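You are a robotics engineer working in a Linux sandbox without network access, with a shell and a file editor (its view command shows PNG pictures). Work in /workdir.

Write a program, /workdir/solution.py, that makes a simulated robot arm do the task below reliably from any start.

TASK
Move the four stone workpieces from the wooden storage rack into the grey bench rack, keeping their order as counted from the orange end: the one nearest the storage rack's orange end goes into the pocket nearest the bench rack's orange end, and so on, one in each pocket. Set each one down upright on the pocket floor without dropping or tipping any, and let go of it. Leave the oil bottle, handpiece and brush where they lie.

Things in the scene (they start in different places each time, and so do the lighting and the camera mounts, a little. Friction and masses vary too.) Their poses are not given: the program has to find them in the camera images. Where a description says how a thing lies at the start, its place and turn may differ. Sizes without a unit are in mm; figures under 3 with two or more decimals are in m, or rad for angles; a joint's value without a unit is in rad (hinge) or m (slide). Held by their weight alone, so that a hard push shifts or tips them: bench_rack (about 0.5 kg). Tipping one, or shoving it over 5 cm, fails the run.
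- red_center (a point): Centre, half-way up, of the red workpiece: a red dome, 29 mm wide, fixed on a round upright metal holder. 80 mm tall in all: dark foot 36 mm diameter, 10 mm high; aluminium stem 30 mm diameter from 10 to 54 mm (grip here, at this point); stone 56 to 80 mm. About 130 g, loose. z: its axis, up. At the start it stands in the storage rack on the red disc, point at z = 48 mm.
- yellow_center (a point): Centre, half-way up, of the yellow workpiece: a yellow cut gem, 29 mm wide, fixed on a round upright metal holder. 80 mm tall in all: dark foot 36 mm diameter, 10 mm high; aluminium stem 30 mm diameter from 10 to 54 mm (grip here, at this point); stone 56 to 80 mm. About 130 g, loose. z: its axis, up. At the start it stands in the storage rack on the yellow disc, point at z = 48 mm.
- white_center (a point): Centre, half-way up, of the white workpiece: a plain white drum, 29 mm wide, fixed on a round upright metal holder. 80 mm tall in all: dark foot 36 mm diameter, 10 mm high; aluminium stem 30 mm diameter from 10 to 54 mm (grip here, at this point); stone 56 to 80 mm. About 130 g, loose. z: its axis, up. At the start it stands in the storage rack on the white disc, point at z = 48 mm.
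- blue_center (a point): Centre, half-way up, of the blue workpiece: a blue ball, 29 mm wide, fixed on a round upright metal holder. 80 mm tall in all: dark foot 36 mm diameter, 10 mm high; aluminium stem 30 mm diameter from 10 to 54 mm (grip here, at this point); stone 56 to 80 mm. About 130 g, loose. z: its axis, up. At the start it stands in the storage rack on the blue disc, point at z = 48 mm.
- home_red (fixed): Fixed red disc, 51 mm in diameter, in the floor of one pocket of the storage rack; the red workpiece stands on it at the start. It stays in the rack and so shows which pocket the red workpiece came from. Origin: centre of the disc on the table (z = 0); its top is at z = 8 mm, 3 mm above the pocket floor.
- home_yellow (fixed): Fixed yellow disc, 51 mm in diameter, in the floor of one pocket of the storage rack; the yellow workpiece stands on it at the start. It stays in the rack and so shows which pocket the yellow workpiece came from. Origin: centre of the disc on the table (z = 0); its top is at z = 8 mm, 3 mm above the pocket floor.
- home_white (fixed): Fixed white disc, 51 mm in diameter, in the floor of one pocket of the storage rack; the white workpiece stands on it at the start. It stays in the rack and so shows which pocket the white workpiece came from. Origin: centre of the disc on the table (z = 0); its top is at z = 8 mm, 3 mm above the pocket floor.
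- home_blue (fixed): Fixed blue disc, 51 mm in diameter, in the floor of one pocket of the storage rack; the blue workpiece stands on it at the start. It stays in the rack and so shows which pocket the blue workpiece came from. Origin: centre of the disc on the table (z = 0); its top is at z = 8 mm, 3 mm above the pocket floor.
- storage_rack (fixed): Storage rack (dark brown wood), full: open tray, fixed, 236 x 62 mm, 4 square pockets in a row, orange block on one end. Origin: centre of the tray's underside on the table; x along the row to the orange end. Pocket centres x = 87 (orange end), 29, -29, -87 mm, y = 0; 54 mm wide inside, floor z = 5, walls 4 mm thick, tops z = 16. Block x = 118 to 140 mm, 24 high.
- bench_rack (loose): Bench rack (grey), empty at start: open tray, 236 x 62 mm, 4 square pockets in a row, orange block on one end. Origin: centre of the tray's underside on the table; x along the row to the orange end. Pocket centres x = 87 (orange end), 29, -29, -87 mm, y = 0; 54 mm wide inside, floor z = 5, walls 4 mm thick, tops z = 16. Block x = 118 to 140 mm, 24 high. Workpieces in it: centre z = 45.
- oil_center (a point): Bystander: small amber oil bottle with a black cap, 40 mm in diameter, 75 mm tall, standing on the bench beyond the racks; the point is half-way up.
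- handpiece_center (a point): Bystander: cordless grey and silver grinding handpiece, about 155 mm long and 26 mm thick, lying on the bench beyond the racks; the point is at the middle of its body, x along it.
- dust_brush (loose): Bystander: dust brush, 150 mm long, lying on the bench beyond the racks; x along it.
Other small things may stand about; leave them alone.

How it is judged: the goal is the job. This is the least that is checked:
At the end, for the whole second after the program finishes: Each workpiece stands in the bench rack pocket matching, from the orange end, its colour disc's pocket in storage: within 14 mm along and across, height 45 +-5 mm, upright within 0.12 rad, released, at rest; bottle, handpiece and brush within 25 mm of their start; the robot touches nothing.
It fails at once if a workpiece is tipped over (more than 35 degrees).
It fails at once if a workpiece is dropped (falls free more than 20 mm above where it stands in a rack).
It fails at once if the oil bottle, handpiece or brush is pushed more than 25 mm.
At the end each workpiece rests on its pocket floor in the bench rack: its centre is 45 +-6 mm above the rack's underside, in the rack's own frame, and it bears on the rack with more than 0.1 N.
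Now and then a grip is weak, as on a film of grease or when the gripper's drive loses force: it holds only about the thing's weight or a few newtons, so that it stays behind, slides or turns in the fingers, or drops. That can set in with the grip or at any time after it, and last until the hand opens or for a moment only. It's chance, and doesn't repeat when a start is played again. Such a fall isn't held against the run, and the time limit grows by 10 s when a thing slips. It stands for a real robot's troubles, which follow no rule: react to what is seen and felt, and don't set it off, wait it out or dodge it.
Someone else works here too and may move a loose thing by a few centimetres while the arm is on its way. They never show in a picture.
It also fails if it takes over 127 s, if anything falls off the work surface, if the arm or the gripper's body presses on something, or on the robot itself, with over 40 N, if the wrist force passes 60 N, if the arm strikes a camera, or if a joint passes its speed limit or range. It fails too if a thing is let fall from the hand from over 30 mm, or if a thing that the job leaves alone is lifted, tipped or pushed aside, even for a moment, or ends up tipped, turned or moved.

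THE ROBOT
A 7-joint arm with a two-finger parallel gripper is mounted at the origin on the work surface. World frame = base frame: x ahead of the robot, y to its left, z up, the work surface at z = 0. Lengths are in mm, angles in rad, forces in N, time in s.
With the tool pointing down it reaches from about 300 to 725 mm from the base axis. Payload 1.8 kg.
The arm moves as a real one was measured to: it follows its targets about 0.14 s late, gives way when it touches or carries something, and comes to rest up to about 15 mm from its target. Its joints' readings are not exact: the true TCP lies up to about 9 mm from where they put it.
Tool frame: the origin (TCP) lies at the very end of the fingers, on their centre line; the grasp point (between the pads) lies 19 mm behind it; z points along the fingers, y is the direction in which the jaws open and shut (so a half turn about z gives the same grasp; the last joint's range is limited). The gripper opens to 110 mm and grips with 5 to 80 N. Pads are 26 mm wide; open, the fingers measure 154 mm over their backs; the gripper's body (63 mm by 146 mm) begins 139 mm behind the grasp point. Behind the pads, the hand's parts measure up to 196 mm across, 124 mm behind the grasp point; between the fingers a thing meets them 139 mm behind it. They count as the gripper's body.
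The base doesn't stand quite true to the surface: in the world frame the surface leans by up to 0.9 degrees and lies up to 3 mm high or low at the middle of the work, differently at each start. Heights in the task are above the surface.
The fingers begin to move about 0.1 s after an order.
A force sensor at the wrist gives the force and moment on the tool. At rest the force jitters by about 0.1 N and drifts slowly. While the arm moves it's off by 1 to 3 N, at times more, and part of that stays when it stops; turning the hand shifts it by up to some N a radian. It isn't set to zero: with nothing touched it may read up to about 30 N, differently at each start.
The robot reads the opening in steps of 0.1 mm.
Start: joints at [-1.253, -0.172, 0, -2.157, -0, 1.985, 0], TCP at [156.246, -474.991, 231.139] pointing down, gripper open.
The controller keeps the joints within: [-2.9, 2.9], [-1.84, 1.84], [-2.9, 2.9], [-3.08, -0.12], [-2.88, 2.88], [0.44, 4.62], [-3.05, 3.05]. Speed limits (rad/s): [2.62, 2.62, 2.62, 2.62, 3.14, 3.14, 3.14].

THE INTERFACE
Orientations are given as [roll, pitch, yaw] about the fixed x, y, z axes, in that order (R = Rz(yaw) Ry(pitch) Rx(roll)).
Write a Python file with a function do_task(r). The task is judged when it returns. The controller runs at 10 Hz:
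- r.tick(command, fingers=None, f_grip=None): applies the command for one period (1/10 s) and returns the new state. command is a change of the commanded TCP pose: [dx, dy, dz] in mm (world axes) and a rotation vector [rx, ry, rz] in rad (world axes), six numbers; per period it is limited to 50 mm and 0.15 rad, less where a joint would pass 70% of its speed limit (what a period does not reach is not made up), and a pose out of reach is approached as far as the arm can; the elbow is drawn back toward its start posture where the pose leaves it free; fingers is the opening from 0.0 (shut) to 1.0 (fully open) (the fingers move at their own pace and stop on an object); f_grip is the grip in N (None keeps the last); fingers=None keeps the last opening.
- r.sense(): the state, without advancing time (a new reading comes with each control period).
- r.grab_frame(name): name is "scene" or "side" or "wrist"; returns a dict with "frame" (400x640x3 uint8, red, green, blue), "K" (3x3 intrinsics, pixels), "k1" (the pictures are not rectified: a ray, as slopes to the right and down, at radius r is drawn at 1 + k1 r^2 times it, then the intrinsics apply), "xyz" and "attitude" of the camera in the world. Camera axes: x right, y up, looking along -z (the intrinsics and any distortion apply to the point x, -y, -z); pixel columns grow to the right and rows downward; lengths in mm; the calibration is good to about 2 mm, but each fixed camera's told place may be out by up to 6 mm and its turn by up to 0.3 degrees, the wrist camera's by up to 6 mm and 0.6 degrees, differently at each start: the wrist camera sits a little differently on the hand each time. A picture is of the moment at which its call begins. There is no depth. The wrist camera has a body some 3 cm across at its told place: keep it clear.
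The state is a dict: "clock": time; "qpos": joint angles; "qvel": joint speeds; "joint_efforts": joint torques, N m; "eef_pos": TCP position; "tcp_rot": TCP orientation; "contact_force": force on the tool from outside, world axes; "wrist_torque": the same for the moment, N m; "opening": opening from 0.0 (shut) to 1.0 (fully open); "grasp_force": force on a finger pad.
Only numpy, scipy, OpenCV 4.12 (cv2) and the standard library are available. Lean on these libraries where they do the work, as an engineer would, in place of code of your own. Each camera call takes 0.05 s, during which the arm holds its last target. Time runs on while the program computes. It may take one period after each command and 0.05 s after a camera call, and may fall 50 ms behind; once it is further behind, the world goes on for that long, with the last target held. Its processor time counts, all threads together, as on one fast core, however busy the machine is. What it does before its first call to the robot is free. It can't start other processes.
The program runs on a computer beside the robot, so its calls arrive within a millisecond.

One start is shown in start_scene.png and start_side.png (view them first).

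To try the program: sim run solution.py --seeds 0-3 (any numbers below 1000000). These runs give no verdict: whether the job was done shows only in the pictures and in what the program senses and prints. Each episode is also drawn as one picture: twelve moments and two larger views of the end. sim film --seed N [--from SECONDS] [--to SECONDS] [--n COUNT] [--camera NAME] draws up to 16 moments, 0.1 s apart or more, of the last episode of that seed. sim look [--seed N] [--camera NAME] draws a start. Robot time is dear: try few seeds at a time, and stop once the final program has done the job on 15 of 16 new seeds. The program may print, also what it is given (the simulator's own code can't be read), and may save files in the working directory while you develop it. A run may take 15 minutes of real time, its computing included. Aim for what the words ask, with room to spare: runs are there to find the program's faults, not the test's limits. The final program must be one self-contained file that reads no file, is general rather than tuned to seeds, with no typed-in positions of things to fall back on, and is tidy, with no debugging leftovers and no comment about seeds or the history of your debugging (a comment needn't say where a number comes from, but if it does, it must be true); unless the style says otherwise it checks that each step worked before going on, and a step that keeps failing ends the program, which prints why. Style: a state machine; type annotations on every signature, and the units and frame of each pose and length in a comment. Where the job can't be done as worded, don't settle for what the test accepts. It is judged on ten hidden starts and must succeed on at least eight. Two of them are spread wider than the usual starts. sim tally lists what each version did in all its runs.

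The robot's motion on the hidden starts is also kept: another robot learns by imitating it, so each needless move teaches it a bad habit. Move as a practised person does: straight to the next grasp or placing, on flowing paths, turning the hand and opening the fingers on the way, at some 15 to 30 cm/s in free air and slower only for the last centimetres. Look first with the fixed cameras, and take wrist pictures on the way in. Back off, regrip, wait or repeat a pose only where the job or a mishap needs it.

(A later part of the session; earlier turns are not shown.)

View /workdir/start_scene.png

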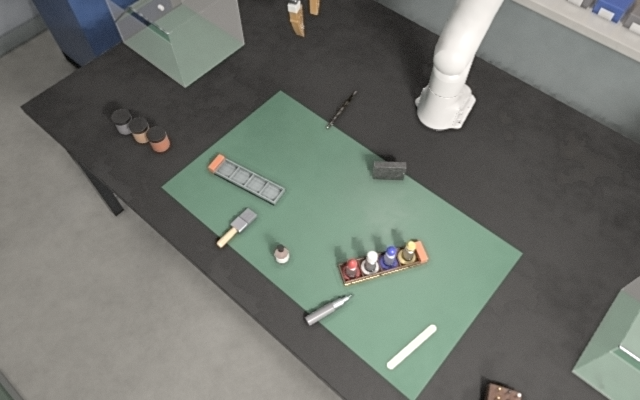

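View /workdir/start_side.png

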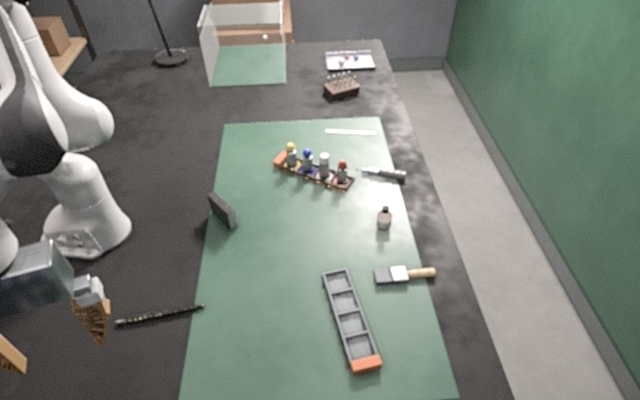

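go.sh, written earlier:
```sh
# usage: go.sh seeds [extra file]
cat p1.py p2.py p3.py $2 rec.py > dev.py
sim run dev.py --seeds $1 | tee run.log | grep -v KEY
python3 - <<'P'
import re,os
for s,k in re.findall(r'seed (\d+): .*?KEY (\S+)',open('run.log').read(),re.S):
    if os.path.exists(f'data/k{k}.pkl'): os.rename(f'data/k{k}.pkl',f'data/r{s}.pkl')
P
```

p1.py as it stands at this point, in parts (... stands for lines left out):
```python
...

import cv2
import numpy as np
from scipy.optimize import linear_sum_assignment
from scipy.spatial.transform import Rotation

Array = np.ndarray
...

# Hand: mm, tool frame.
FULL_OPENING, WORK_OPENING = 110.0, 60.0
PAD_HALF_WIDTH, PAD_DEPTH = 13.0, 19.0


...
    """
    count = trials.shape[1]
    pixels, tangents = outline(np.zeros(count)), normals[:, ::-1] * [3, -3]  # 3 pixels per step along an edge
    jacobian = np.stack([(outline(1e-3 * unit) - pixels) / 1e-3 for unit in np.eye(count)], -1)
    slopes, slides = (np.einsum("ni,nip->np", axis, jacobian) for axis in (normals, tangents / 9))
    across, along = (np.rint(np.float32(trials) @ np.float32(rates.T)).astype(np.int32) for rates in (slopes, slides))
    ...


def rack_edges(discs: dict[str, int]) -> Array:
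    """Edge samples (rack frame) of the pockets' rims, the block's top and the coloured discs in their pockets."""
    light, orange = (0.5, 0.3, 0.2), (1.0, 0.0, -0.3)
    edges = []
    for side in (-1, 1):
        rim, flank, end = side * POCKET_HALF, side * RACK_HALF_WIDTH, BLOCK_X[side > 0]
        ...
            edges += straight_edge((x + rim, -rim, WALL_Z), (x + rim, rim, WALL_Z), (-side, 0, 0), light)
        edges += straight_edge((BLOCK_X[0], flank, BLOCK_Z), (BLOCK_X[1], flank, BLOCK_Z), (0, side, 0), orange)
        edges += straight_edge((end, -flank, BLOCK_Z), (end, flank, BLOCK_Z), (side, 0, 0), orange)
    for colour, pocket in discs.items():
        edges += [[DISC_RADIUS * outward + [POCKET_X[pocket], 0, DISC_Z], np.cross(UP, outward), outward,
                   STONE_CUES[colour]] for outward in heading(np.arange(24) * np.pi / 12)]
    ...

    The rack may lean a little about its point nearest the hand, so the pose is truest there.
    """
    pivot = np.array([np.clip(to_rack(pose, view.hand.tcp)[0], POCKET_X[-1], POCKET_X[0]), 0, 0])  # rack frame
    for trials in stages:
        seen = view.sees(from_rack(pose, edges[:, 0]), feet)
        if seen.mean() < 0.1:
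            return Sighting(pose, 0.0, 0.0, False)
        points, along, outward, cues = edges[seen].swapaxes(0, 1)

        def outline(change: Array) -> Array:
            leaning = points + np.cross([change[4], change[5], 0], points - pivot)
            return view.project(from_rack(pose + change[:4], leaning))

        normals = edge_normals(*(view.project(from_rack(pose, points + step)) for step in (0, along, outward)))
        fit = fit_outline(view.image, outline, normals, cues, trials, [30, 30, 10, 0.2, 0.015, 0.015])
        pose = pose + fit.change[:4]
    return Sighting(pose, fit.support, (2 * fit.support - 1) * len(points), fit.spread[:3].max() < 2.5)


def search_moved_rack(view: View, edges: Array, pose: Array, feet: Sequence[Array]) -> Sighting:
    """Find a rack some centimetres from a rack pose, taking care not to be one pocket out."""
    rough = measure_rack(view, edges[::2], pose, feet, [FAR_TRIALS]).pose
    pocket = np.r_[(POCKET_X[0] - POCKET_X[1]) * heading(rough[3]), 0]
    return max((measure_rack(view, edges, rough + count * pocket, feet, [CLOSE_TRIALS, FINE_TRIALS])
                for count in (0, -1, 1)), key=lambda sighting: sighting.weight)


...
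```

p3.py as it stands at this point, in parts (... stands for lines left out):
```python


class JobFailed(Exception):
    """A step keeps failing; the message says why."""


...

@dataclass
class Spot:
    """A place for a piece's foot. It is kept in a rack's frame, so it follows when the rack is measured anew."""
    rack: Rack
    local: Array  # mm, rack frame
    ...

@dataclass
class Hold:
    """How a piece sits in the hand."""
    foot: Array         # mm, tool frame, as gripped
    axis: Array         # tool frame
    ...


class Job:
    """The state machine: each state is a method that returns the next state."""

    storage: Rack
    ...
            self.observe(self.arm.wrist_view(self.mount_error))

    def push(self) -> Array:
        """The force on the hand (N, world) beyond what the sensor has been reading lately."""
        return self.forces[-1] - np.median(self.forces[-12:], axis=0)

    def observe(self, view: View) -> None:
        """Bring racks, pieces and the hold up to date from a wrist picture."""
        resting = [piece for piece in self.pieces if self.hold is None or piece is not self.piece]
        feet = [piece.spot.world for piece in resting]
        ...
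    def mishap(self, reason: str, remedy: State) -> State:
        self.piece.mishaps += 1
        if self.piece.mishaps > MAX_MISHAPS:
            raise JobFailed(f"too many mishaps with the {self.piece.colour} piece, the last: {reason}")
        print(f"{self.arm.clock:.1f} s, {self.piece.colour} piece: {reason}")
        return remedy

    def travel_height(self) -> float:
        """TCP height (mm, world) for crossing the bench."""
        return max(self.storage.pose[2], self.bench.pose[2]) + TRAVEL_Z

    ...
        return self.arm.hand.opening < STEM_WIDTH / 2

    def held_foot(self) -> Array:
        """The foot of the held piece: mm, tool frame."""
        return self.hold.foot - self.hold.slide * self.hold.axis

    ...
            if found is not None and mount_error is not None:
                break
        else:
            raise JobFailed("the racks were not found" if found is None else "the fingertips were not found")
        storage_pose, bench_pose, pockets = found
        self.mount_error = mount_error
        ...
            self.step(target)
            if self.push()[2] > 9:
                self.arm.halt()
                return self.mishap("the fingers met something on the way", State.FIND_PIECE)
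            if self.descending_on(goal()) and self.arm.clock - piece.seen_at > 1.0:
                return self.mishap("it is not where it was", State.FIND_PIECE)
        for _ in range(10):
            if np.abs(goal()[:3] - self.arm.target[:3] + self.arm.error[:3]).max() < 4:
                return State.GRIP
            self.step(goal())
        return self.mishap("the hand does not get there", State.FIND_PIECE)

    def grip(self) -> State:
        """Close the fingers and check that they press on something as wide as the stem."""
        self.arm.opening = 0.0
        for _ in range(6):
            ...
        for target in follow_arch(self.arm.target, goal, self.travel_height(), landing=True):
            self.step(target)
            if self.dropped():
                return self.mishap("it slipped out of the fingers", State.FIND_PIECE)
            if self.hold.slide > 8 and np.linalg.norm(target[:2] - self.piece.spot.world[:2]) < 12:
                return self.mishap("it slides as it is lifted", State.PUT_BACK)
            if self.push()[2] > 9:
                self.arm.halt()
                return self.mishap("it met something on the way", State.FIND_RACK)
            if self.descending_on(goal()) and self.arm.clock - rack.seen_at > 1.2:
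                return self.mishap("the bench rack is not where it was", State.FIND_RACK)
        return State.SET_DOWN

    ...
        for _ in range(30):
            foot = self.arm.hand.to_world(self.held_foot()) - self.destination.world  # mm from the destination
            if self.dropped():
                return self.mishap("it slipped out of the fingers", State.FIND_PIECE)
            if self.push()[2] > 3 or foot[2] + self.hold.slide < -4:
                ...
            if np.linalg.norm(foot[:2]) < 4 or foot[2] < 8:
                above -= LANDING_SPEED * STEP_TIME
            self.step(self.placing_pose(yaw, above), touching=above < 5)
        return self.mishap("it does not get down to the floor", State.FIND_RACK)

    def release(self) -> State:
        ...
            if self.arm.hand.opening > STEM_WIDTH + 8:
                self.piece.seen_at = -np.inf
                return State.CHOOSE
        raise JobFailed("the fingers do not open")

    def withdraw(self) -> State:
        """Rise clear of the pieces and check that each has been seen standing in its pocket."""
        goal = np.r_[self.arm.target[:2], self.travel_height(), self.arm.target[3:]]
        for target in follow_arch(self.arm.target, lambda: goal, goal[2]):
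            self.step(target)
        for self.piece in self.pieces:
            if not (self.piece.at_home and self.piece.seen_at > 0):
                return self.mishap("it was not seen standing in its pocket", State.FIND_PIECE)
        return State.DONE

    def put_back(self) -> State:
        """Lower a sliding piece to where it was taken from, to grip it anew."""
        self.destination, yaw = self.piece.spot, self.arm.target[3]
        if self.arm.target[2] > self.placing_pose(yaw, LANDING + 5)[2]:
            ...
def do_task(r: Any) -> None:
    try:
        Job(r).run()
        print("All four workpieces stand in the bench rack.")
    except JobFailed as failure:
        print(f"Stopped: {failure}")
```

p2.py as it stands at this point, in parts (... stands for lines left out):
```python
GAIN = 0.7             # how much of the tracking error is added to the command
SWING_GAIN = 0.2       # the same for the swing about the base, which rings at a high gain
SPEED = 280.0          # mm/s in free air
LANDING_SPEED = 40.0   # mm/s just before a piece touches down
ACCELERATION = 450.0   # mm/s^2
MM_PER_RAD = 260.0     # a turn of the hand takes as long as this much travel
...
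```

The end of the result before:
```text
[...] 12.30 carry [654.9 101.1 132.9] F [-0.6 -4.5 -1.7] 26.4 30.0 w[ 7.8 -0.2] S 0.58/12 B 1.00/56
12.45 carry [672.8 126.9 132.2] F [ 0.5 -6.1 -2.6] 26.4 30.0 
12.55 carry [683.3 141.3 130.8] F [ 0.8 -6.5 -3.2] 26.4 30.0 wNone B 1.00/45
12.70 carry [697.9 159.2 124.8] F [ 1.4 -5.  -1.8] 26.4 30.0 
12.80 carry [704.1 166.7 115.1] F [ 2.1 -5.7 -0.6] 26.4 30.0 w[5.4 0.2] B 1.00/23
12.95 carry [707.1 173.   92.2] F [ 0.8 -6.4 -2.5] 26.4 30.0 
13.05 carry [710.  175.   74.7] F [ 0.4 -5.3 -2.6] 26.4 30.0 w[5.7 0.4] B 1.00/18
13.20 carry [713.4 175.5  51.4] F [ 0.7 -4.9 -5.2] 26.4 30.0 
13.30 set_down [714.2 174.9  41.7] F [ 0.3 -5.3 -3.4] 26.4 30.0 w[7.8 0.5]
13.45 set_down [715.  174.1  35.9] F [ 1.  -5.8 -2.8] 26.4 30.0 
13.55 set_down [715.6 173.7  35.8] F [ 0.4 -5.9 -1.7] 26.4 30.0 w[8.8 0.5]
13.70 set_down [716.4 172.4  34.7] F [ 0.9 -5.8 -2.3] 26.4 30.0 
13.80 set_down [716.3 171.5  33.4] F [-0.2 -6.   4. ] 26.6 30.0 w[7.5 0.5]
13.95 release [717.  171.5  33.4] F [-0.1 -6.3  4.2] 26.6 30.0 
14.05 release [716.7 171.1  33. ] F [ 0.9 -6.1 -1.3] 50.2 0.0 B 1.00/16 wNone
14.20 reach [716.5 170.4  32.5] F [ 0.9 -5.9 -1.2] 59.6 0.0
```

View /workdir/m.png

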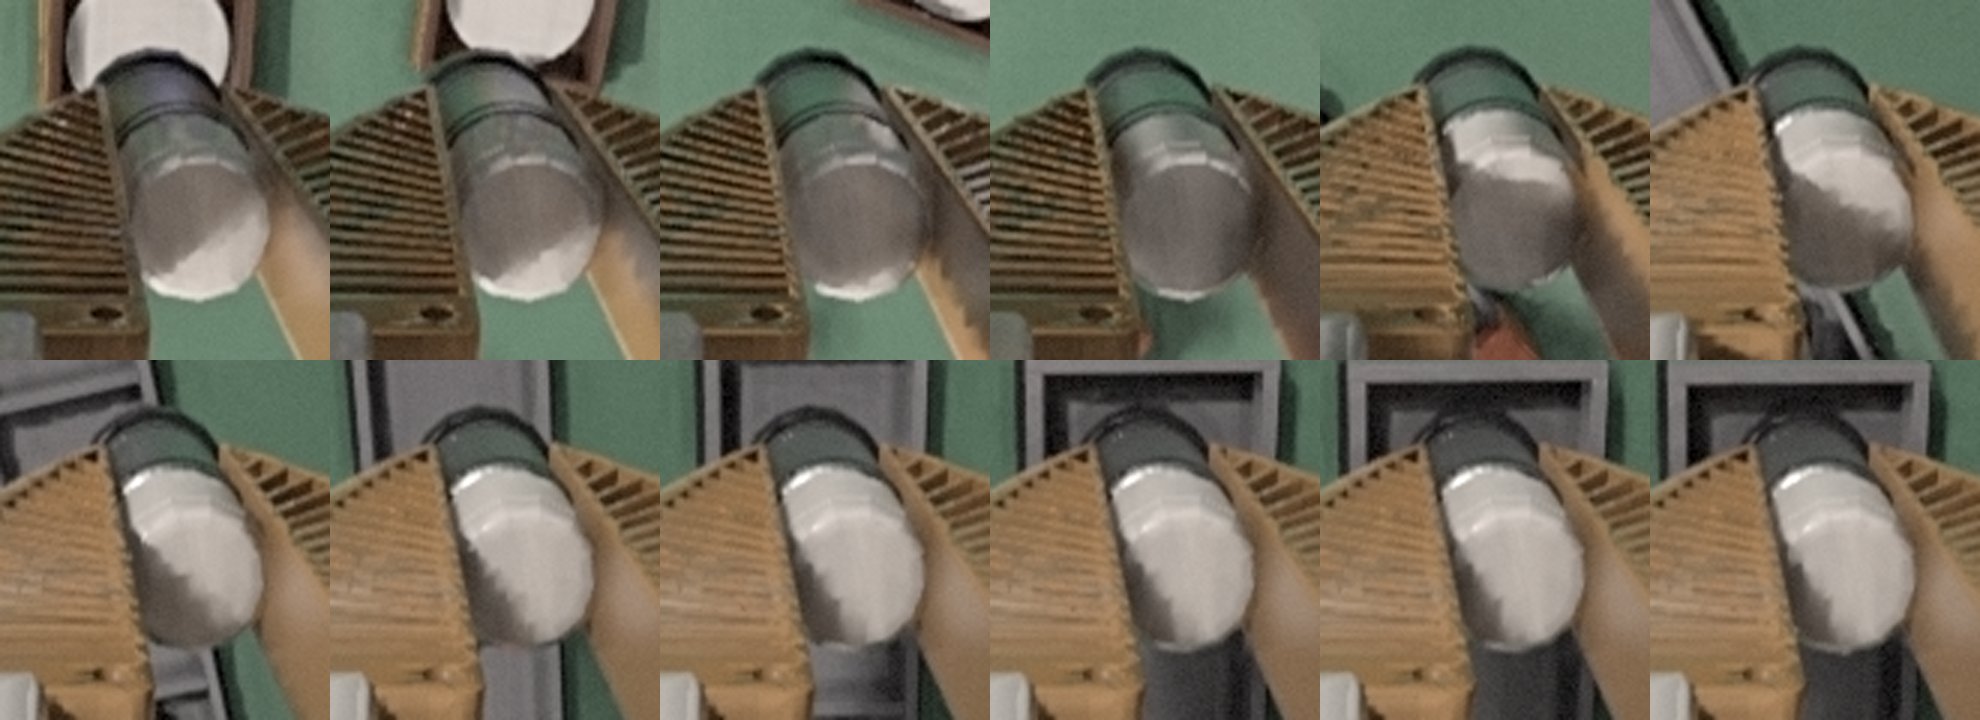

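```bash
cd /workdir; python3 - <<'E'
s=open('p1.py').read()
def rep(a,b):
    global s
    assert a in s,a;s=s.replace(a,b)
a=s.index('    pivot = np.array([np.clip(to_rack');b=s.index('def search_moved_rack')
s=s[:a]+'''    pivot = np.array([np.clip(to_rack(pose, view.hand.tcp)[0], POCKET_X[-1], POCKET_X[0]), 0, 0])  # rack frame
    centred = np.r_[from_rack(pose, pivot), pose[3]]  # rack pose with its origin at the pivot
    overhead = np.linalg.norm(centred[:2] - view.hand.tcp[:2]) < 70
    for trials in stages:
        seen = view.sees(from_rack(centred, edges[:, 0] - pivot), feet)
        glimpse = seen.sum() < 36  # too little of the rack to tell its height and lean
        if seen.sum() < 12 or (glimpse and not overhead):
            return Sighting(pose, 0.0, 0.0, False)
        points, along, outward, cues = edges[seen].swapaxes(0, 1)
        points = points - pivot

        def outline(change: Array) -> Array:
            return view.project(from_rack(centred + change[:4], points + np.cross([*change[4:], 0], points)))

        normals = edge_normals(*(view.project(from_rack(centred, points + step)) for step in (0, along, outward)))
        fit = fit_outline(view.image, outline, normals, cues, trials[trials[:, 2] == 0] if glimpse else trials,
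                          [30, 30, 0.5, 0.03, 0.001, 0.001] if glimpse else [30, 30, 10, 0.2, 0.015, 0.015])
        centred = centred + fit.change[:4]
    return Sighting(np.r_[from_rack(centred, -pivot), centred[3]], fit.support,
                    (2 * fit.support - 1) * len(points), fit.spread[:3].max() < 2.5)


'''+s[b:]
rep('''    for colour, pocket in discs.items():''','''        if not discs:
            edges += straight_edge((tail, flank, WALL_Z), (tail + 30, flank, WALL_Z), (0, side, 0), grey)
            edges += straight_edge((tail, flank, WALL_Z), (tail, 0, WALL_Z), (-1, 0, 0), grey)
    for colour, pocket in discs.items():''')
rep('''    """Edge samples (rack frame) of the pockets' rims, the block's top and the coloured discs in their pockets."""
    light, orange = (0.5, 0.3, 0.2), (1.0, 0.0, -0.3)
    edges = []''','''    """Edge samples (rack frame) of the pockets' rims, the block's top, and the discs or else the plain end.

    discs gives the pocket of each coloured disc; the bench rack has none.
    """
    light, orange, grey = (0.5, 0.3, 0.2), (1.0, 0.0, -0.3), (1.0, -0.3, 0.3)
    edges, tail = [], -BLOCK_X[0]''')
rep("from scipy.optimize import linear_sum_assignment\n","from scipy.optimize import differential_evolution, linear_sum_assignment\nfrom scipy.spatial import KDTree\n")
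s+='''

# ---------------------------------------------------------------- finding a piece that was lost

def unit(vectors: Array) -> Array:
    return vectors / (np.linalg.norm(vectors, axis=-1, keepdims=True) + 1e-9)


def piece_likeness(view: View, colour: str, feet: Array, axes: Array) -> Array:
    """How well (up to 1) pieces with these feet (mm, world) and axes match the edges in a picture."""
    feet, axes = feet[:, None], axes[:, None]
    sight = unit(feet + GRIP_Z * axes - view.origin)
    side = unit(np.cross(axes, sight))
    angles = np.arange(16)[:, None] * np.pi / 8
    around = np.cos(angles) * side + np.sin(angles) * np.cross(side, sight)  # the first nine face the foot's end

    def silhouette(rings: Sequence[tuple], outward: Array) -> Array:
        heights, radii = np.array(rings, float).T
        lengthwise = (outward * axes).sum(-1, keepdims=True)
        ring = (heights * lengthwise + radii * np.sqrt(np.abs(1 - lengthwise ** 2))).argmax(-1, keepdims=True)
        return feet + heights[ring] * axes + radii[ring] * unit(outward - lengthwise * axes)

    def contrast(points: Array, outward: Array) -> Array:
        inner, outer = (cv2.remap(view.image, np.float32(view.project(points + offset * outward)), None,
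                                  cv2.INTER_LINEAR) for offset in (-1.7, 1.7))
        return np.float32(inner) - outer

    stone = contrast(silhouette(STONE_PROFILES[colour], around), around) @ STONE_CUES[colour]
    stem = feet + np.linspace(16, 50, 5)[:, None] * axes
    holder = np.hstack([contrast(silhouette(((0, FOOT_RADIUS), (10, FOOT_RADIUS)), around[:, :9]), around[:, :9]),
                        *(contrast(stem + STEM_WIDTH / 2 * outward, outward) for outward in (side, -side))])
    return (np.tanh(stone / 40).mean(1) + np.tanh(np.linalg.norm(holder, axis=-1) / 50).mean(1)) / 2


def stone_candidates(views: Sequence[View], colour: str, centre: Array) -> list[Array]:
    """World points (mm) over the surface around centre at which all pictures show a stone-sized patch."""
    maps = [view.colour_maps()[colour] for view in views]
    points = centre + grid(span(250, 6), span(250, 6), np.arange(14, 90, 10))
    for view, colour_map in zip(views, maps):
        points = points[view.cover(colour_map, points[:, None]) > 0.5]
    ring = heading(np.arange(10) * np.pi / 5)
    scores = sum(view.cover(colour_map, points[:, None] + 8 * ring)
                 - view.cover(colour_map, points[:, None] + 21 * ring) for view, colour_map in zip(views, maps))
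    points, found = points[np.argsort(-scores)], []
    while len(points) and len(found) < 3:
        found.append(points[0])
        points = points[np.linalg.norm(points[:, :2] - points[0, :2], axis=1) > 30]
    return found


def locate_piece(views: Sequence[View], colour: str, centre: Array) -> Optional[tuple[Array, Array]]:
    """Foot (mm, world) and axis of a piece that stands, leans or lies near the surface point centre."""

    def piece_at(trials: Array) -> tuple[Array, Array]:
        """Feet and axes from rows of the stone's centre (mm) and a level rotation vector (rad)."""
        axes = Rotation.from_rotvec(np.c_[trials[:, 3:], np.zeros(len(trials))]).apply(UP)
        return trials[:, :3] - STONE_Z * axes, axes

    def cost(trials: Array) -> Array:
        feet, axes = piece_at(trials.T)
        lowest = feet[:, 2] - FOOT_RADIUS * np.linalg.norm(axes[:, :2], axis=1) - centre[2]  # mm over the surface
        unsupported = np.abs(lowest - np.clip(lowest, -5, BLOCK_Z))
        return 0.02 * unsupported - np.mean([piece_likeness(view, colour, feet, axes) for view in views], axis=0)

    leeway = np.array([10, 10, 20, 1.8, 1.8])
    fits = [differential_evolution(cost, np.c_[np.r_[stone, 0, 0] - leeway, np.r_[stone, 0, 0] + leeway], popsize=40,
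                                   maxiter=50, tol=0.01, polish=False, vectorized=True, updating="deferred")
            for stone in stone_candidates(views, colour, centre)]
    best = min(fits, key=lambda fit: fit.fun, default=None)
    if best is None or best.fun > -0.55:
        return None
    feet, axes = piece_at(best.x[None])
    return feet[0], axes[0]
'''
rep("(outline(1e-3 * unit) - pixels) / 1e-3 for unit in","(outline(1e-3 * nudge) - pixels) / 1e-3 for nudge in")
open('p1.py','w').write(s)
E
sed -i 's/LANDING_SPEED = 40.0/LANDING_SPEED = 32.0/' p2.py
cat > p3.py <<'E'


# ---------------------------------------------------------------- the job

TRAVEL_Z = 128.0  # mm, TCP above the surface: a carried foot clears the standing stones
LOOK_Z = 200.0    # mm, TCP above the surface when searching
LANDING = 11.0    # mm above its floor from which a piece is lowered at landing speed
BUMP_FORCE = 10.0  # N
MAX_MISHAPS = 6   # per piece


class State(Enum):
    SURVEY = auto()
    CHOOSE = auto()
    REACH = auto()
    GRIP = auto()
    CARRY = auto()
    SET_DOWN = auto()
    RELEASE = auto()
    WITHDRAW = auto()
    DONE = auto()
    # Entered only after a mishap:
    PUT_BACK = auto()
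    FIND_RACK = auto()
    FIND_PIECE = auto()
    STAND_UP = auto()


class JobFailed(Exception):
    """A step keeps failing; the message says why."""


@dataclass(eq=False)
class Rack:
    edges: Array              # edge samples, rack frame
    pose: Array               # rack pose
    turn: float = 0.0         # rad from the rack's yaw to the hand's when it works there
    seen_at: float = -np.inf  # s, when the wrist camera last measured it

    @property
    def hand_yaw(self) -> float:
        return self.pose[3] + self.turn


@dataclass(eq=False)
class Spot:
    """A place for a piece's foot. It is kept in a rack's frame, so it follows when the rack is measured anew."""
    rack: Rack
    local: Array  # mm, rack frame

    @staticmethod
    def at(rack: Rack, point: Array) -> "Spot":
        return Spot(rack, to_rack(rack.pose, point))

    @property
    def world(self) -> Array:
        return from_rack(self.rack.pose, self.local)

    @property
    def off_centre(self) -> float:
        """mm, along or across the rack, from the middle of the nearest pocket."""
        return max(np.abs(self.local[0] - POCKET_X).min(), abs(self.local[1]))


@dataclass(eq=False)
class Piece:
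    colour: str
    spot: Spot  # where it is or, while it is held, where it was taken from
    home: Spot  # the middle of its pocket's floor in the bench rack
    axis: Array = field(default_factory=UP.copy)  # from foot to stone, world
    seen_at: float = -np.inf  # s, when the wrist camera last saw it at its spot
    mishaps: int = 0

    @property
    def tilt(self) -> float:
        """rad from upright."""
        return float(np.arccos(self.axis[2]))

    @property
    def at_home(self) -> bool:
        return (self.spot.rack is self.home.rack and not self.tilt
                and np.abs(self.spot.local - self.home.local).max() < POCKET_HALF - FOOT_RADIUS - 1)


@dataclass
class Hold:
    """How a piece sits in the hand."""
    gripped_foot: Array  # mm, tool frame
    axis: Array          # tool frame
    slide: float = 0.0   # mm that it has been seen to slide out since it was gripped

    @property
    def foot(self) -> Array:
        """mm, tool frame."""
        return self.gripped_foot - self.slide * self.axis

    def upright_over(self, point: Array, yaw: float) -> Array:
        """The hand pose at a yaw that holds the piece upright with its foot at a point (mm, world)."""
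        pose = np.r_[point, yaw, np.arctan2(-self.axis[0], -self.axis[2])]
        pose[:3] -= hand_rotation(pose).apply(self.foot)
        return pose


def handy_yaw(yaw: float, point: Array, previous: float) -> float:
    """Of the hand yaws that give the same grasp at a point (mm, world), the handiest after the previous yaw."""
    bearing = np.arctan2(point[1], point[0])  # the yaw at which the last joint is in the middle of its range
    options = [option for option in yaw + np.pi * np.arange(-4, 4) if abs(option - bearing) < 2.4]
    return min(options, key=lambda option: abs(option - previous))


def wrist_radius(point: Array, yaw: float, pitch: float) -> Array:
    """How far (mm) the wrist is from the base axis with the TCP at world points and the hand leaning by pitch."""
    return np.linalg.norm((point + TOOL_LENGTH * np.sin(pitch) * heading(yaw))[..., :2], axis=-1)


class Job:
    """The state machine: each state is a method that returns the next state."""

    storage: Rack
    bench: Rack
    piece: Piece          # the one being worked on
    destination: Spot     # where it is being taken
    mount_error: Array    # of the wrist camera: mm, tool frame
    overview: View        # the scene camera's first picture
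    overview_pose: Array  # rack pose of the storage rack in that picture

    def __init__(self, robot: Any) -> None:
        self.robot = robot
        self.arm = Arm(robot)
        self.pieces: list[Piece] = []  # in the order in which they are moved
        self.hold: Optional[Hold] = None
        self.forces: list[Array] = []  # N, world, one reading per step

    def run(self) -> None:
        state = State.SURVEY
        while state is not State.DONE:
            state = getattr(self, state.name.lower())()

    # ---- sensing on the move

    def step(self, target: Array, touching: bool = False) -> None:
        """Move on to a hand pose, and take a wrist picture every second time."""
        self.arm.step(target, touching)
        self.forces.append(self.arm.state["contact_force"])
        if len(self.forces) % 2 == 0:
            self.observe(self.arm.wrist_view(self.mount_error))

    def move_to(self, goal: Array) -> None:
        """Rise, then cross to a hand pose."""
        for target in follow_arch(self.arm.target, lambda: goal, goal[2]):
            self.step(target)

    def push(self) -> Array:
        """The force on the hand (N, world) beyond what the sensor has been reading lately."""
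        return self.forces[-1] - np.median(self.forces[-12:], axis=0)

    def bumped(self) -> bool:
        """Whether the hand has just run into something; if so, it is stopped."""
        rise = np.linalg.norm(self.push()) - np.linalg.norm(self.push() - self.forces[-1] + self.forces[-2:][0])
        if np.linalg.norm(self.push()) < BUMP_FORCE or rise <= 0:
            return False
        self.arm.halt()
        return True

    def dropped(self) -> bool:
        return self.arm.hand.opening < STEM_WIDTH / 2

    def observe(self, view: View) -> None:
        """Bring racks, pieces and the hold up to date from a wrist picture."""
        resting = [piece for piece in self.pieces if self.hold is None or piece is not self.piece]
        feet = [piece.spot.world for piece in resting]
        if self.hold is not None:
            self.observe_hold(view, self.hold)
            feet.append(view.hand.to_world(self.hold.foot))
        for rack in (self.storage, self.bench):
            self.observe_rack(view, rack, feet)
        for piece in resting:
            if piece.spot.rack.seen_at > 0 and np.linalg.norm((piece.spot.world - view.hand.tcp)[:2]) < 130:
                self.observe_piece(view, piece)

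    def observe_hold(self, view: View, hold: Hold) -> None:
        axis = view.hand.axes @ hold.axis
        shift = fit_stone(view, self.piece.colour, view.hand.to_world(hold.gripped_foot), axis,
                          np.array([-axis, view.hand.axes[:, 1]]), grid(np.arange(-4, 46, 2), span(2, 1)))
        if shift is not None:
            hold.slide = shift[0] if shift[0] > (2 if hold.slide else 5) else 0.0

    def observe_rack(self, view: View, rack: Rack, feet: Sequence[Array]) -> None:
        sighting = measure_rack(view, rack.edges, rack.pose, feet)
        doubtful = sighting.support < 0.72 or np.linalg.norm(sighting.pose[:2] - rack.pose[:2]) > 12
        offset = view.hand.tcp - self.piece.home.world
        approaching = self.hold is not None and np.linalg.norm(offset[:2]) < 200 and offset[2] > 60
        if doubtful and approaching and rack is self.bench:
            sighting = max(sighting, search_moved_rack(view, rack.edges, rack.pose, feet), key=lambda s: s.weight)
        unmoved = rack.seen_at > 0 and np.linalg.norm(sighting.pose[:3] - rack.pose[:3]) < 3
        if sighting.sharp and sighting.support >= (0.55 if unmoved else 0.72):
            rack.pose, rack.seen_at = sighting.pose, self.arm.clock

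    def observe_piece(self, view: View, piece: Piece) -> None:
        foot = piece.spot.world
        shift = fit_stone(view, piece.colour, foot, piece.axis, np.eye(3)[:2], grid(span(10, 1), span(10, 1)))
        if shift is not None:
            piece.spot, piece.seen_at = Spot.at(piece.spot.rack, foot + [*shift, 0]), self.arm.clock

    # ---- planning

    def mishap(self, reason: str, remedy: State) -> State:
        """Report what went wrong and go on to its remedy, unless this piece keeps giving trouble."""
        self.piece.mishaps += 1
        if self.piece.mishaps > MAX_MISHAPS:
            raise JobFailed(f"too many mishaps with the {self.piece.colour} piece, the last: {reason}")
        print(f"{self.arm.clock:.1f} s, {self.piece.colour} piece: {reason}")
        return remedy

    def surface_under(self, point: Array) -> Array:
        """The point of the work surface under a point (mm, world), going by the heights of the racks."""
        racks = np.array([self.storage.pose, self.bench.pose if self.bench.seen_at > 0 else self.storage.pose])
        nearness = 1 / (1 + np.sum((racks[:, :2] - point[:2]) ** 2, axis=1))
        return np.r_[point[:2], np.average(racks[:, 2], weights=nearness)]

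    def travel_height(self) -> float:
        """TCP height (mm, world) for crossing the bench."""
        return max(self.storage.pose[2], self.bench.pose[2]) + TRAVEL_Z

    def clutter(self) -> KDTree:
        """Surface points (x, y in mm, world) that are not bare mat."""
        points = grid(np.arange(100, 950, 8), np.arange(-800, 800, 8), [0])
        points = points[self.overview.cover(self.overview.colour_maps()["mat"], points[:, None]) < 0.3]
        points += (self.storage.pose - self.overview_pose)[:3]
        return KDTree(np.vstack([points, from_rack(self.bench.pose, self.bench.edges[:, 0])])[:, :2])

    def grasp_angles(self) -> tuple[float, float]:
        """Hand yaw and pitch (rad) for gripping the piece as it stands, leans or lies."""
        piece, foot, previous = self.piece, self.piece.spot.world, self.arm.target[3]
        if piece.tilt:  # lean over the stone's end as far as the surface and the arm's reach allow
            toward = np.arctan2(piece.axis[1], piece.axis[0])
            lean = next((lean for lean in (0.7, 0.6) if wrist_radius(foot, toward, lean) < WRIST_REACH[1]), 0.5)
            yaw = handy_yaw(toward, foot, np.arctan2(foot[1], foot[0]))
            return yaw, min(lean, piece.tilt) * np.cos(yaw - toward)
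        if piece.spot.off_centre < POCKET_HALF:  # jaws across the row
            return piece.spot.rack.hand_yaw, 0.0
        yaws = np.array([handy_yaw(yaw, foot, previous) for yaw in previous + span(1.5, 0.25)])
        fingers = foot + np.array([-45, -32, 32, 45])[:, None, None] * heading(yaws + np.pi / 2)
        room = np.minimum(self.clutter().query(fingers[..., :2])[0].min(0), 30)  # mm
        return yaws[np.argmax(room - 3 * np.abs(yaws - previous))], 0.0

    def standing_place(self) -> tuple[Spot, float]:
        """A bare spot nearby, and a hand yaw (rad) with which the leaning hand can stand the piece there."""
        start, clutter = self.arm.target, self.clutter()
        points = grid(start[0] + span(260, 20), start[1] + span(260, 20), [0])
        pitch = self.hold.upright_over(start[:3], 0.0)[4]
        options = []
        for yaw in start[3] + span(2.4, 0.2):
            under_hand = points + np.array([0, 60, 120])[:, None, None] * np.sign(pitch) * heading(yaw)
            room = np.minimum(clutter.query(under_hand[..., :2])[0], 80).T @ [4, 2, 1]  # mm, weighted
            radius = wrist_radius(points, yaw, pitch)
            feasible = ((radius > WRIST_REACH[0]) & (radius < WRIST_REACH[1] - 60)
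                        & (np.abs(yaw - np.arctan2(points[:, 1], points[:, 0])) < 1.7))
            scores = room - 0.2 * np.linalg.norm(points - start[:3], axis=1) - 25 * abs(yaw - start[3]) + 1e3 * feasible
            options.append((scores.max(), yaw, scores.argmax()))
        _, yaw, best = max(options)
        return Spot.at(self.storage, self.surface_under(points[best])), yaw

    def descending_on(self, goal: Array) -> bool:
        """Whether the hand is on its way down onto a hand pose, about to get among the pieces."""
        offset = self.arm.target - goal
        return np.linalg.norm(offset[:2]) < 5 and 15 < offset[2] < 50 and self.arm.target[2] < self.arm.recent[1][2]

    # ---- states

    def survey(self) -> State:
        """Find the racks with the scene camera, calibrate the wrist camera and settle the order of work."""
        for _ in range(3):
            self.overview = View(self.robot.grab_frame("scene"))
            found = find_racks(self.overview)
            self.mount_error = measure_mount_error(self.arm.wrist_view(np.zeros(3)))
            if found is not None and self.mount_error is not None:
                break
        else:
            raise JobFailed("the racks were not found" if found is None else "the fingertips were not found")
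        self.overview_pose, bench_pose, pockets = found
        self.storage, self.bench = Rack(rack_edges(pockets), self.overview_pose), Rack(rack_edges({}), bench_pose)
        yaw = self.arm.target[3] / 3
        for rack in (self.storage, self.bench, self.storage):  # as little turning between the racks as can be
            yaw = handy_yaw(rack.pose[3], rack.pose, yaw)
            rack.turn = yaw - rack.pose[3]
        self.pieces = [Piece(colour, Spot(self.storage, np.array([POCKET_X[pocket], 0, DISC_Z])),
                             Spot(self.bench, np.array([POCKET_X[pocket], 0, FLOOR_Z])))
                       for colour, pocket in pockets.items()]
        # Start at the end from which the wrist camera looks along the empty rack.
        self.pieces.sort(key=lambda piece: piece.home.local[0] * np.cos(self.bench.turn))
        return State.CHOOSE

    def choose(self) -> State:
        """Take the first piece that does not stand in its pocket."""
        for self.piece in self.pieces:
            if self.piece.spot.rack is self.storage:
                return State.REACH
            if not self.piece.at_home:
                return self.mishap("it does not sit well in its pocket", State.FIND_PIECE)
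        return State.WITHDRAW

    def reach(self) -> State:
        """Bring the open fingers down on either side of the stem, and check that they get there."""
        piece, rack, began = self.piece, self.piece.spot.rack, self.arm.clock
        yaw, pitch = self.grasp_angles()
        turn = yaw - rack.pose[3]
        room = 13 + 18 * max(piece.axis[2], 0)  # mm that the fingers may go below the grip point
        depth = min(PAD_DEPTH, (room - PAD_HALF_WIDTH * abs(np.sin(pitch))) / np.cos(pitch))

        def goal() -> Array:
            pose = np.r_[piece.spot.world + GRIP_Z * piece.axis, rack.pose[3] + turn, pitch]
            pose[:3] += hand_rotation(pose).apply([0, 0, depth])
            return pose

        self.arm.opening = WORK_OPENING
        overhead = Arch.lengths((goal() - self.arm.target) * [1, 1, 0, 1, 1]) < 12
        for target in follow_arch(self.arm.target, goal, goal()[2] if overhead else self.travel_height()):
            self.step(target)
            if self.bumped():
                if np.linalg.norm(goal()[:3] - self.arm.hand.tcp) < 7:
                    return State.GRIP
                return self.mishap("the fingers met something on the way", State.FIND_PIECE)
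            if self.descending_on(goal()) and piece.seen_at < began - 10:
                return self.mishap("it is not where it was", State.FIND_PIECE)
        for _ in range(12):
            if np.abs(goal()[:3] - self.arm.target[:3] + self.arm.error[:3]).max() < 4.5:
                return State.GRIP
            self.step(goal())
        return self.mishap("the hand does not get there", State.FIND_PIECE)

    def grip(self) -> State:
        """Close the fingers and check that they press on something as wide as the stem."""
        self.arm.opening = 0.0
        for _ in range(6):
            self.step(self.arm.target, touching=True)
            hand = self.arm.hand
            if self.arm.state["grasp_force"] > GRIP_FORCE / 2 and abs(hand.opening - STEM_WIDTH) < 6:
                centred = np.array([1, 0, 1])  # the jaws have centred and squared it along their own axis
                self.hold = Hold(hand.to_tool(self.piece.spot.world) * centred,
                                 unit(self.piece.axis @ hand.axes * centred))
                return State.CARRY if abs(self.hold.axis[0]) < 0.2 else State.STAND_UP
            if self.dropped():
                return self.mishap("the fingers closed on nothing", State.FIND_PIECE)
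        return self.mishap("the grip is weak or askew", State.RELEASE)

    def carry(self) -> State:
        """Lift the piece over the others and bring it down to just above its pocket's floor."""
        piece, self.destination = self.piece, self.piece.home

        def goal() -> Array:
            return self.hold.upright_over(piece.home.world + LANDING * UP, self.bench.hand_yaw)

        for target in follow_arch(self.arm.target, goal, self.travel_height(), landing=True):
            self.step(target)
            if self.dropped():
                return self.mishap("it slipped out of the fingers", State.FIND_PIECE)
            if self.hold.slide > 10 and not piece.tilt and np.linalg.norm(target[:2] - piece.spot.world[:2]) < 12:
                return self.mishap("it slides as it is lifted", State.PUT_BACK)
            if self.bumped():
                if np.linalg.norm(target[:2] - goal()[:2]) < 5:
                    break
                return self.mishap("it met something on the way", State.FIND_RACK)
            if self.descending_on(goal()) and self.arm.clock - self.bench.seen_at > 1.2:
                return self.mishap("the bench rack is not where it was", State.FIND_RACK)
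        return State.SET_DOWN

    def set_down(self) -> State:
        """Lower the piece until the wrist feels it stand, and check that it is where it should be."""
        yaw, height = self.arm.target[3], self.arm.target[2]
        for _ in range(30):
            foot = self.arm.hand.to_world(self.hold.foot) - self.destination.world  # mm from the destination
            aligned = np.linalg.norm(foot[:2]) < 4.5
            if self.dropped():
                return self.mishap("it slipped out of the fingers", State.FIND_PIECE)
            if self.push()[2] > 3 or foot[2] + self.hold.slide < -5:  # a weak grip gives way without much force
                rack_in_place = self.destination.rack is self.storage or self.arm.clock - self.bench.seen_at < 0.6
                if foot[2] < 6 or (aligned and rack_in_place and self.push()[2] > 6):
                    return State.RELEASE
                if self.push()[2] > 6:
                    break
            if aligned or foot[2] < 8:
                height -= LANDING_SPEED * STEP_TIME
            target = self.hold.upright_over(self.destination.world, yaw)
            self.step(np.r_[target[:2], height, target[3:]], touching=height < target[2] + 5)
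        self.arm.halt()
        return self.mishap("it does not get down to the floor", State.FIND_RACK)

    def release(self) -> State:
        """Stop pressing, open the fingers and check that they have let go."""
        if self.hold is not None:
            self.piece.spot, self.piece.axis, self.piece.seen_at, self.hold = self.destination, UP, -np.inf, None
        self.arm.halt()
        self.arm.opening = WORK_OPENING
        for _ in range(12):
            self.step(self.arm.target, touching=True)
            if self.arm.hand.opening > STEM_WIDTH + 8:
                return State.CHOOSE
        raise JobFailed("the fingers do not open")

    def withdraw(self) -> State:
        """Rise clear of the pieces and check that each has been seen standing in its pocket."""
        self.move_to(np.r_[self.arm.target[:2], self.travel_height(), self.arm.target[3:]])
        for self.piece in self.pieces:
            if not (self.piece.at_home and self.piece.seen_at > 0):
                return self.mishap("it was not seen standing in its pocket", State.FIND_PIECE)
        return State.DONE

    def put_back(self) -> State:
        """Lower a sliding piece to where it was taken from, to grip it anew."""
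        self.destination = self.piece.spot
        self.arm.halt()
        goal = self.hold.upright_over(self.destination.world + LANDING * UP, self.arm.target[3])
        if self.arm.target[2] > goal[2]:
            for target in follow_arch(self.arm.target, lambda: goal, goal[2], landing=True):
                self.step(target)
                if self.dropped() or self.bumped():
                    break
        return State.SET_DOWN

    def find_rack(self) -> State:
        """Carry the piece to where the whole bench rack is in the wrist camera's view."""
        began, yaw = self.arm.clock, self.bench.hand_yaw
        self.move_to(np.r_[self.bench.pose[:3] - 80 * heading(yaw) + (TRAVEL_Z + 30) * UP, yaw, 0.0])
        if self.dropped():
            return self.mishap("it slipped out of the fingers", State.FIND_PIECE)
        if self.bench.seen_at < began:
            return self.mishap("the bench rack is not to be seen", State.FIND_RACK)
        return State.CARRY if abs(self.hold.axis[0]) < 0.2 else State.STAND_UP

    def find_piece(self) -> State:
        """See whether the piece stands in the pocket under the hand; if not, search for it from higher up."""
        piece, centre = self.piece, self.piece.spot.world
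        if self.hold is not None:
            centre, self.hold = self.arm.hand.tcp, None
            if np.linalg.norm((centre - piece.home.world)[:2]) < POCKET_HALF:
                piece.spot, piece.axis = piece.home, UP
        self.arm.opening = WORK_OPENING
        for _ in range(4):
            self.step(self.arm.target)
        if self.arm.clock - piece.seen_at < 2 * STEP_TIME and piece.spot.off_centre < 7 and not piece.tilt:
            return State.CHOOSE if piece.at_home else State.REACH

        yaw = handy_yaw(self.arm.target[3], centre, self.arm.target[3])
        for ahead in (0, -170, 170):  # mm along the camera's direction
            area = self.surface_under(centre + ahead * heading(yaw))
            found = locate_piece(self.stereo_views(area, yaw), piece.colour, area)
            if found is not None:
                self.note_found(*found)
                return State.CHOOSE if piece.at_home else State.REACH
        return self.mishap("it is nowhere to be seen", State.FIND_PIECE)

    def stereo_views(self, area: Array, yaw: float) -> list[View]:
        """Two wrist pictures of the surface around a point (mm, world), taken side by side at a hand yaw."""
        middle = area - 30 * heading(yaw) + LOOK_Z * UP
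        middle[:2] *= np.clip(np.linalg.norm(middle[:2]), 380, 650) / np.linalg.norm(middle[:2])
        stations = [middle + side * heading(yaw + np.pi / 2) for side in (-50, 50)]
        views = []
        for station in sorted(stations, key=lambda point: np.linalg.norm(point - self.arm.target[:3])):
            self.move_to(np.r_[station, yaw, 0.0])
            views.append(self.arm.wrist_view(self.mount_error))
        return views

    def note_found(self, foot: Array, axis: Array) -> None:
        """Record the piece's foot (mm, world) and axis, taking its height from what it evidently rests on."""
        upright = axis[2] > np.cos(0.17)
        if upright:
            foot, axis = foot + STONE_Z * (axis - UP), UP
        rack = self.bench if Spot.at(self.bench, foot).off_centre < POCKET_HALF else self.storage
        floor = self.surface_under(foot)[2]
        if Spot.at(rack, foot).off_centre < POCKET_HALF:
            floor = rack.pose[2] + (FLOOR_Z if rack is self.bench else DISC_Z)
        gap = foot[2] - FOOT_RADIUS * np.linalg.norm(axis[:2]) - floor
        if upright or gap < 7:
            foot = foot - gap * UP
        self.piece.spot, self.piece.axis, self.piece.seen_at = Spot.at(rack, foot), axis, self.arm.clock

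    def stand_up(self) -> State:
        """Swing a piece that was picked up lying to upright over a bare spot, to be gripped there from above."""
        self.destination, yaw = self.standing_place()
        goal = self.hold.upright_over(self.destination.world + (LANDING + 6) * UP, yaw)
        for target in follow_arch(self.arm.target, lambda: goal, self.travel_height() + PAD_DEPTH, landing=True):
            self.step(target)
            if self.dropped():
                return self.mishap("it slipped out of the fingers", State.FIND_PIECE)
            if self.bumped():
                return self.mishap("it met something on the way", State.STAND_UP)
        return State.SET_DOWN


def do_task(r: Any) -> None:
    try:
        Job(r).run()
        print("All four workpieces stand in the bench rack.")
    except JobFailed as failure:
        print(f"Stopped: {failure}")
E
sed -i 's/^PAD_HALF_WIDTH, PAD_DEPTH = 13.0, 19.0/&\nTOOL_LENGTH = 348.0  # from the wrist to the TCP\nWRIST_REACH = (380.0, 740.0)  # mm from the base axis/' p1.py
sed -i 's/> 200 else/XX/' rec.py
sh go.sh 7-8
```

```text
seed 7: stopped at 10.20 s: the program stopped with an error, or used up its computing time (10.2 s)
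  peaks (forces smoothed over 0.04 s; joint_speed as a share of its limit): {'wrist_N': 16.32, 'joint_speed': 0.32}
  printed:
    Traceback (most recent call last):
      File "/workdir/dev.py", line 1125, in do_task
        try: _inner(q)
             ~~~~~~^^^
      File "/workdir/dev.py", line 1103, in do_task
        Job(r).run()
        ~~~~~~~~~~^^
      File "/workdir/dev.py", line 747, in run
        state = getattr(self, state.name.lower())()
      File "/workdir/dev.py", line 1147, in _release
        if s.hold: print(' %.1f release'%s.arm.clock,s.piece.colour,'hold',s.hold.foot,round(s.hold.slide,1),'foot',s.arm.hand.to_world(s.held_foot())-s.destination.world,'push',s.push())
                                                                                                                                        ^^^^^^^^^^^
    AttributeError: 'Job' object has no attribute 'held_foot'
    3.6 s, white piece: it slides as it is lifted
    3.7 s, white piece: it slipped out of the fingers
     end white [ 4.1 -3.6  3. ] False 6.1
     end red [0.6 1.9 3. ] False 7.6
     end blue [ 2.9 -2.7  3. ] False 7.6
     end yellow [-0.3 -1.7  3. ] False 7.6
seed 8: stopped at 6.96 s: the program stopped with an error, or used up its computing time (6.96 s, 0.11 s of it while the program computed)
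  peaks (forces smoothed over 0.04 s; joint_speed as a share of its limit): {'wrist_N': 9.42, 'joint_speed': 0.32}; upsets: ['bench_rack was moved 16 mm at 5.8 s']
  printed:
    Traceback (most recent call last):
      File "/workdir/dev.py", line 1125, in do_task
        try: _inner(q)
             ~~~~~~^^^
      File "/workdir/dev.py", line 1103, in do_task
        Job(r).run()
        ~~~~~~~~~~^^
      File "/workdir/dev.py", line 747, in run
        state = getattr(self, state.name.lower())()
      File "/workdir/dev.py", line 1147, in _release
        if s.hold: print(' %.1f release'%s.arm.clock,s.piece.colour,'hold',s.hold.foot,round(s.hold.slide,1),'foot',s.arm.hand.to_world(s.held_foot())-s.destination.world,'push',s.push())
                                                                                                                                        ^^^^^^^^^^^
    AttributeError: 'Job' object has no attribute 'held_foot'
     end red [-1.  -0.4  3. ] False 3.9
     end yellow [0. 0. 3.] False -inf
     end white [0. 0. 3.] False -inf
     end blue [0. 0. 3.] False -inf
seed 7 drawn, picture: /workdir/pics/film_44_7.png
seed 8 drawn, picture: /workdir/pics/film_44_8.png
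2 run
```

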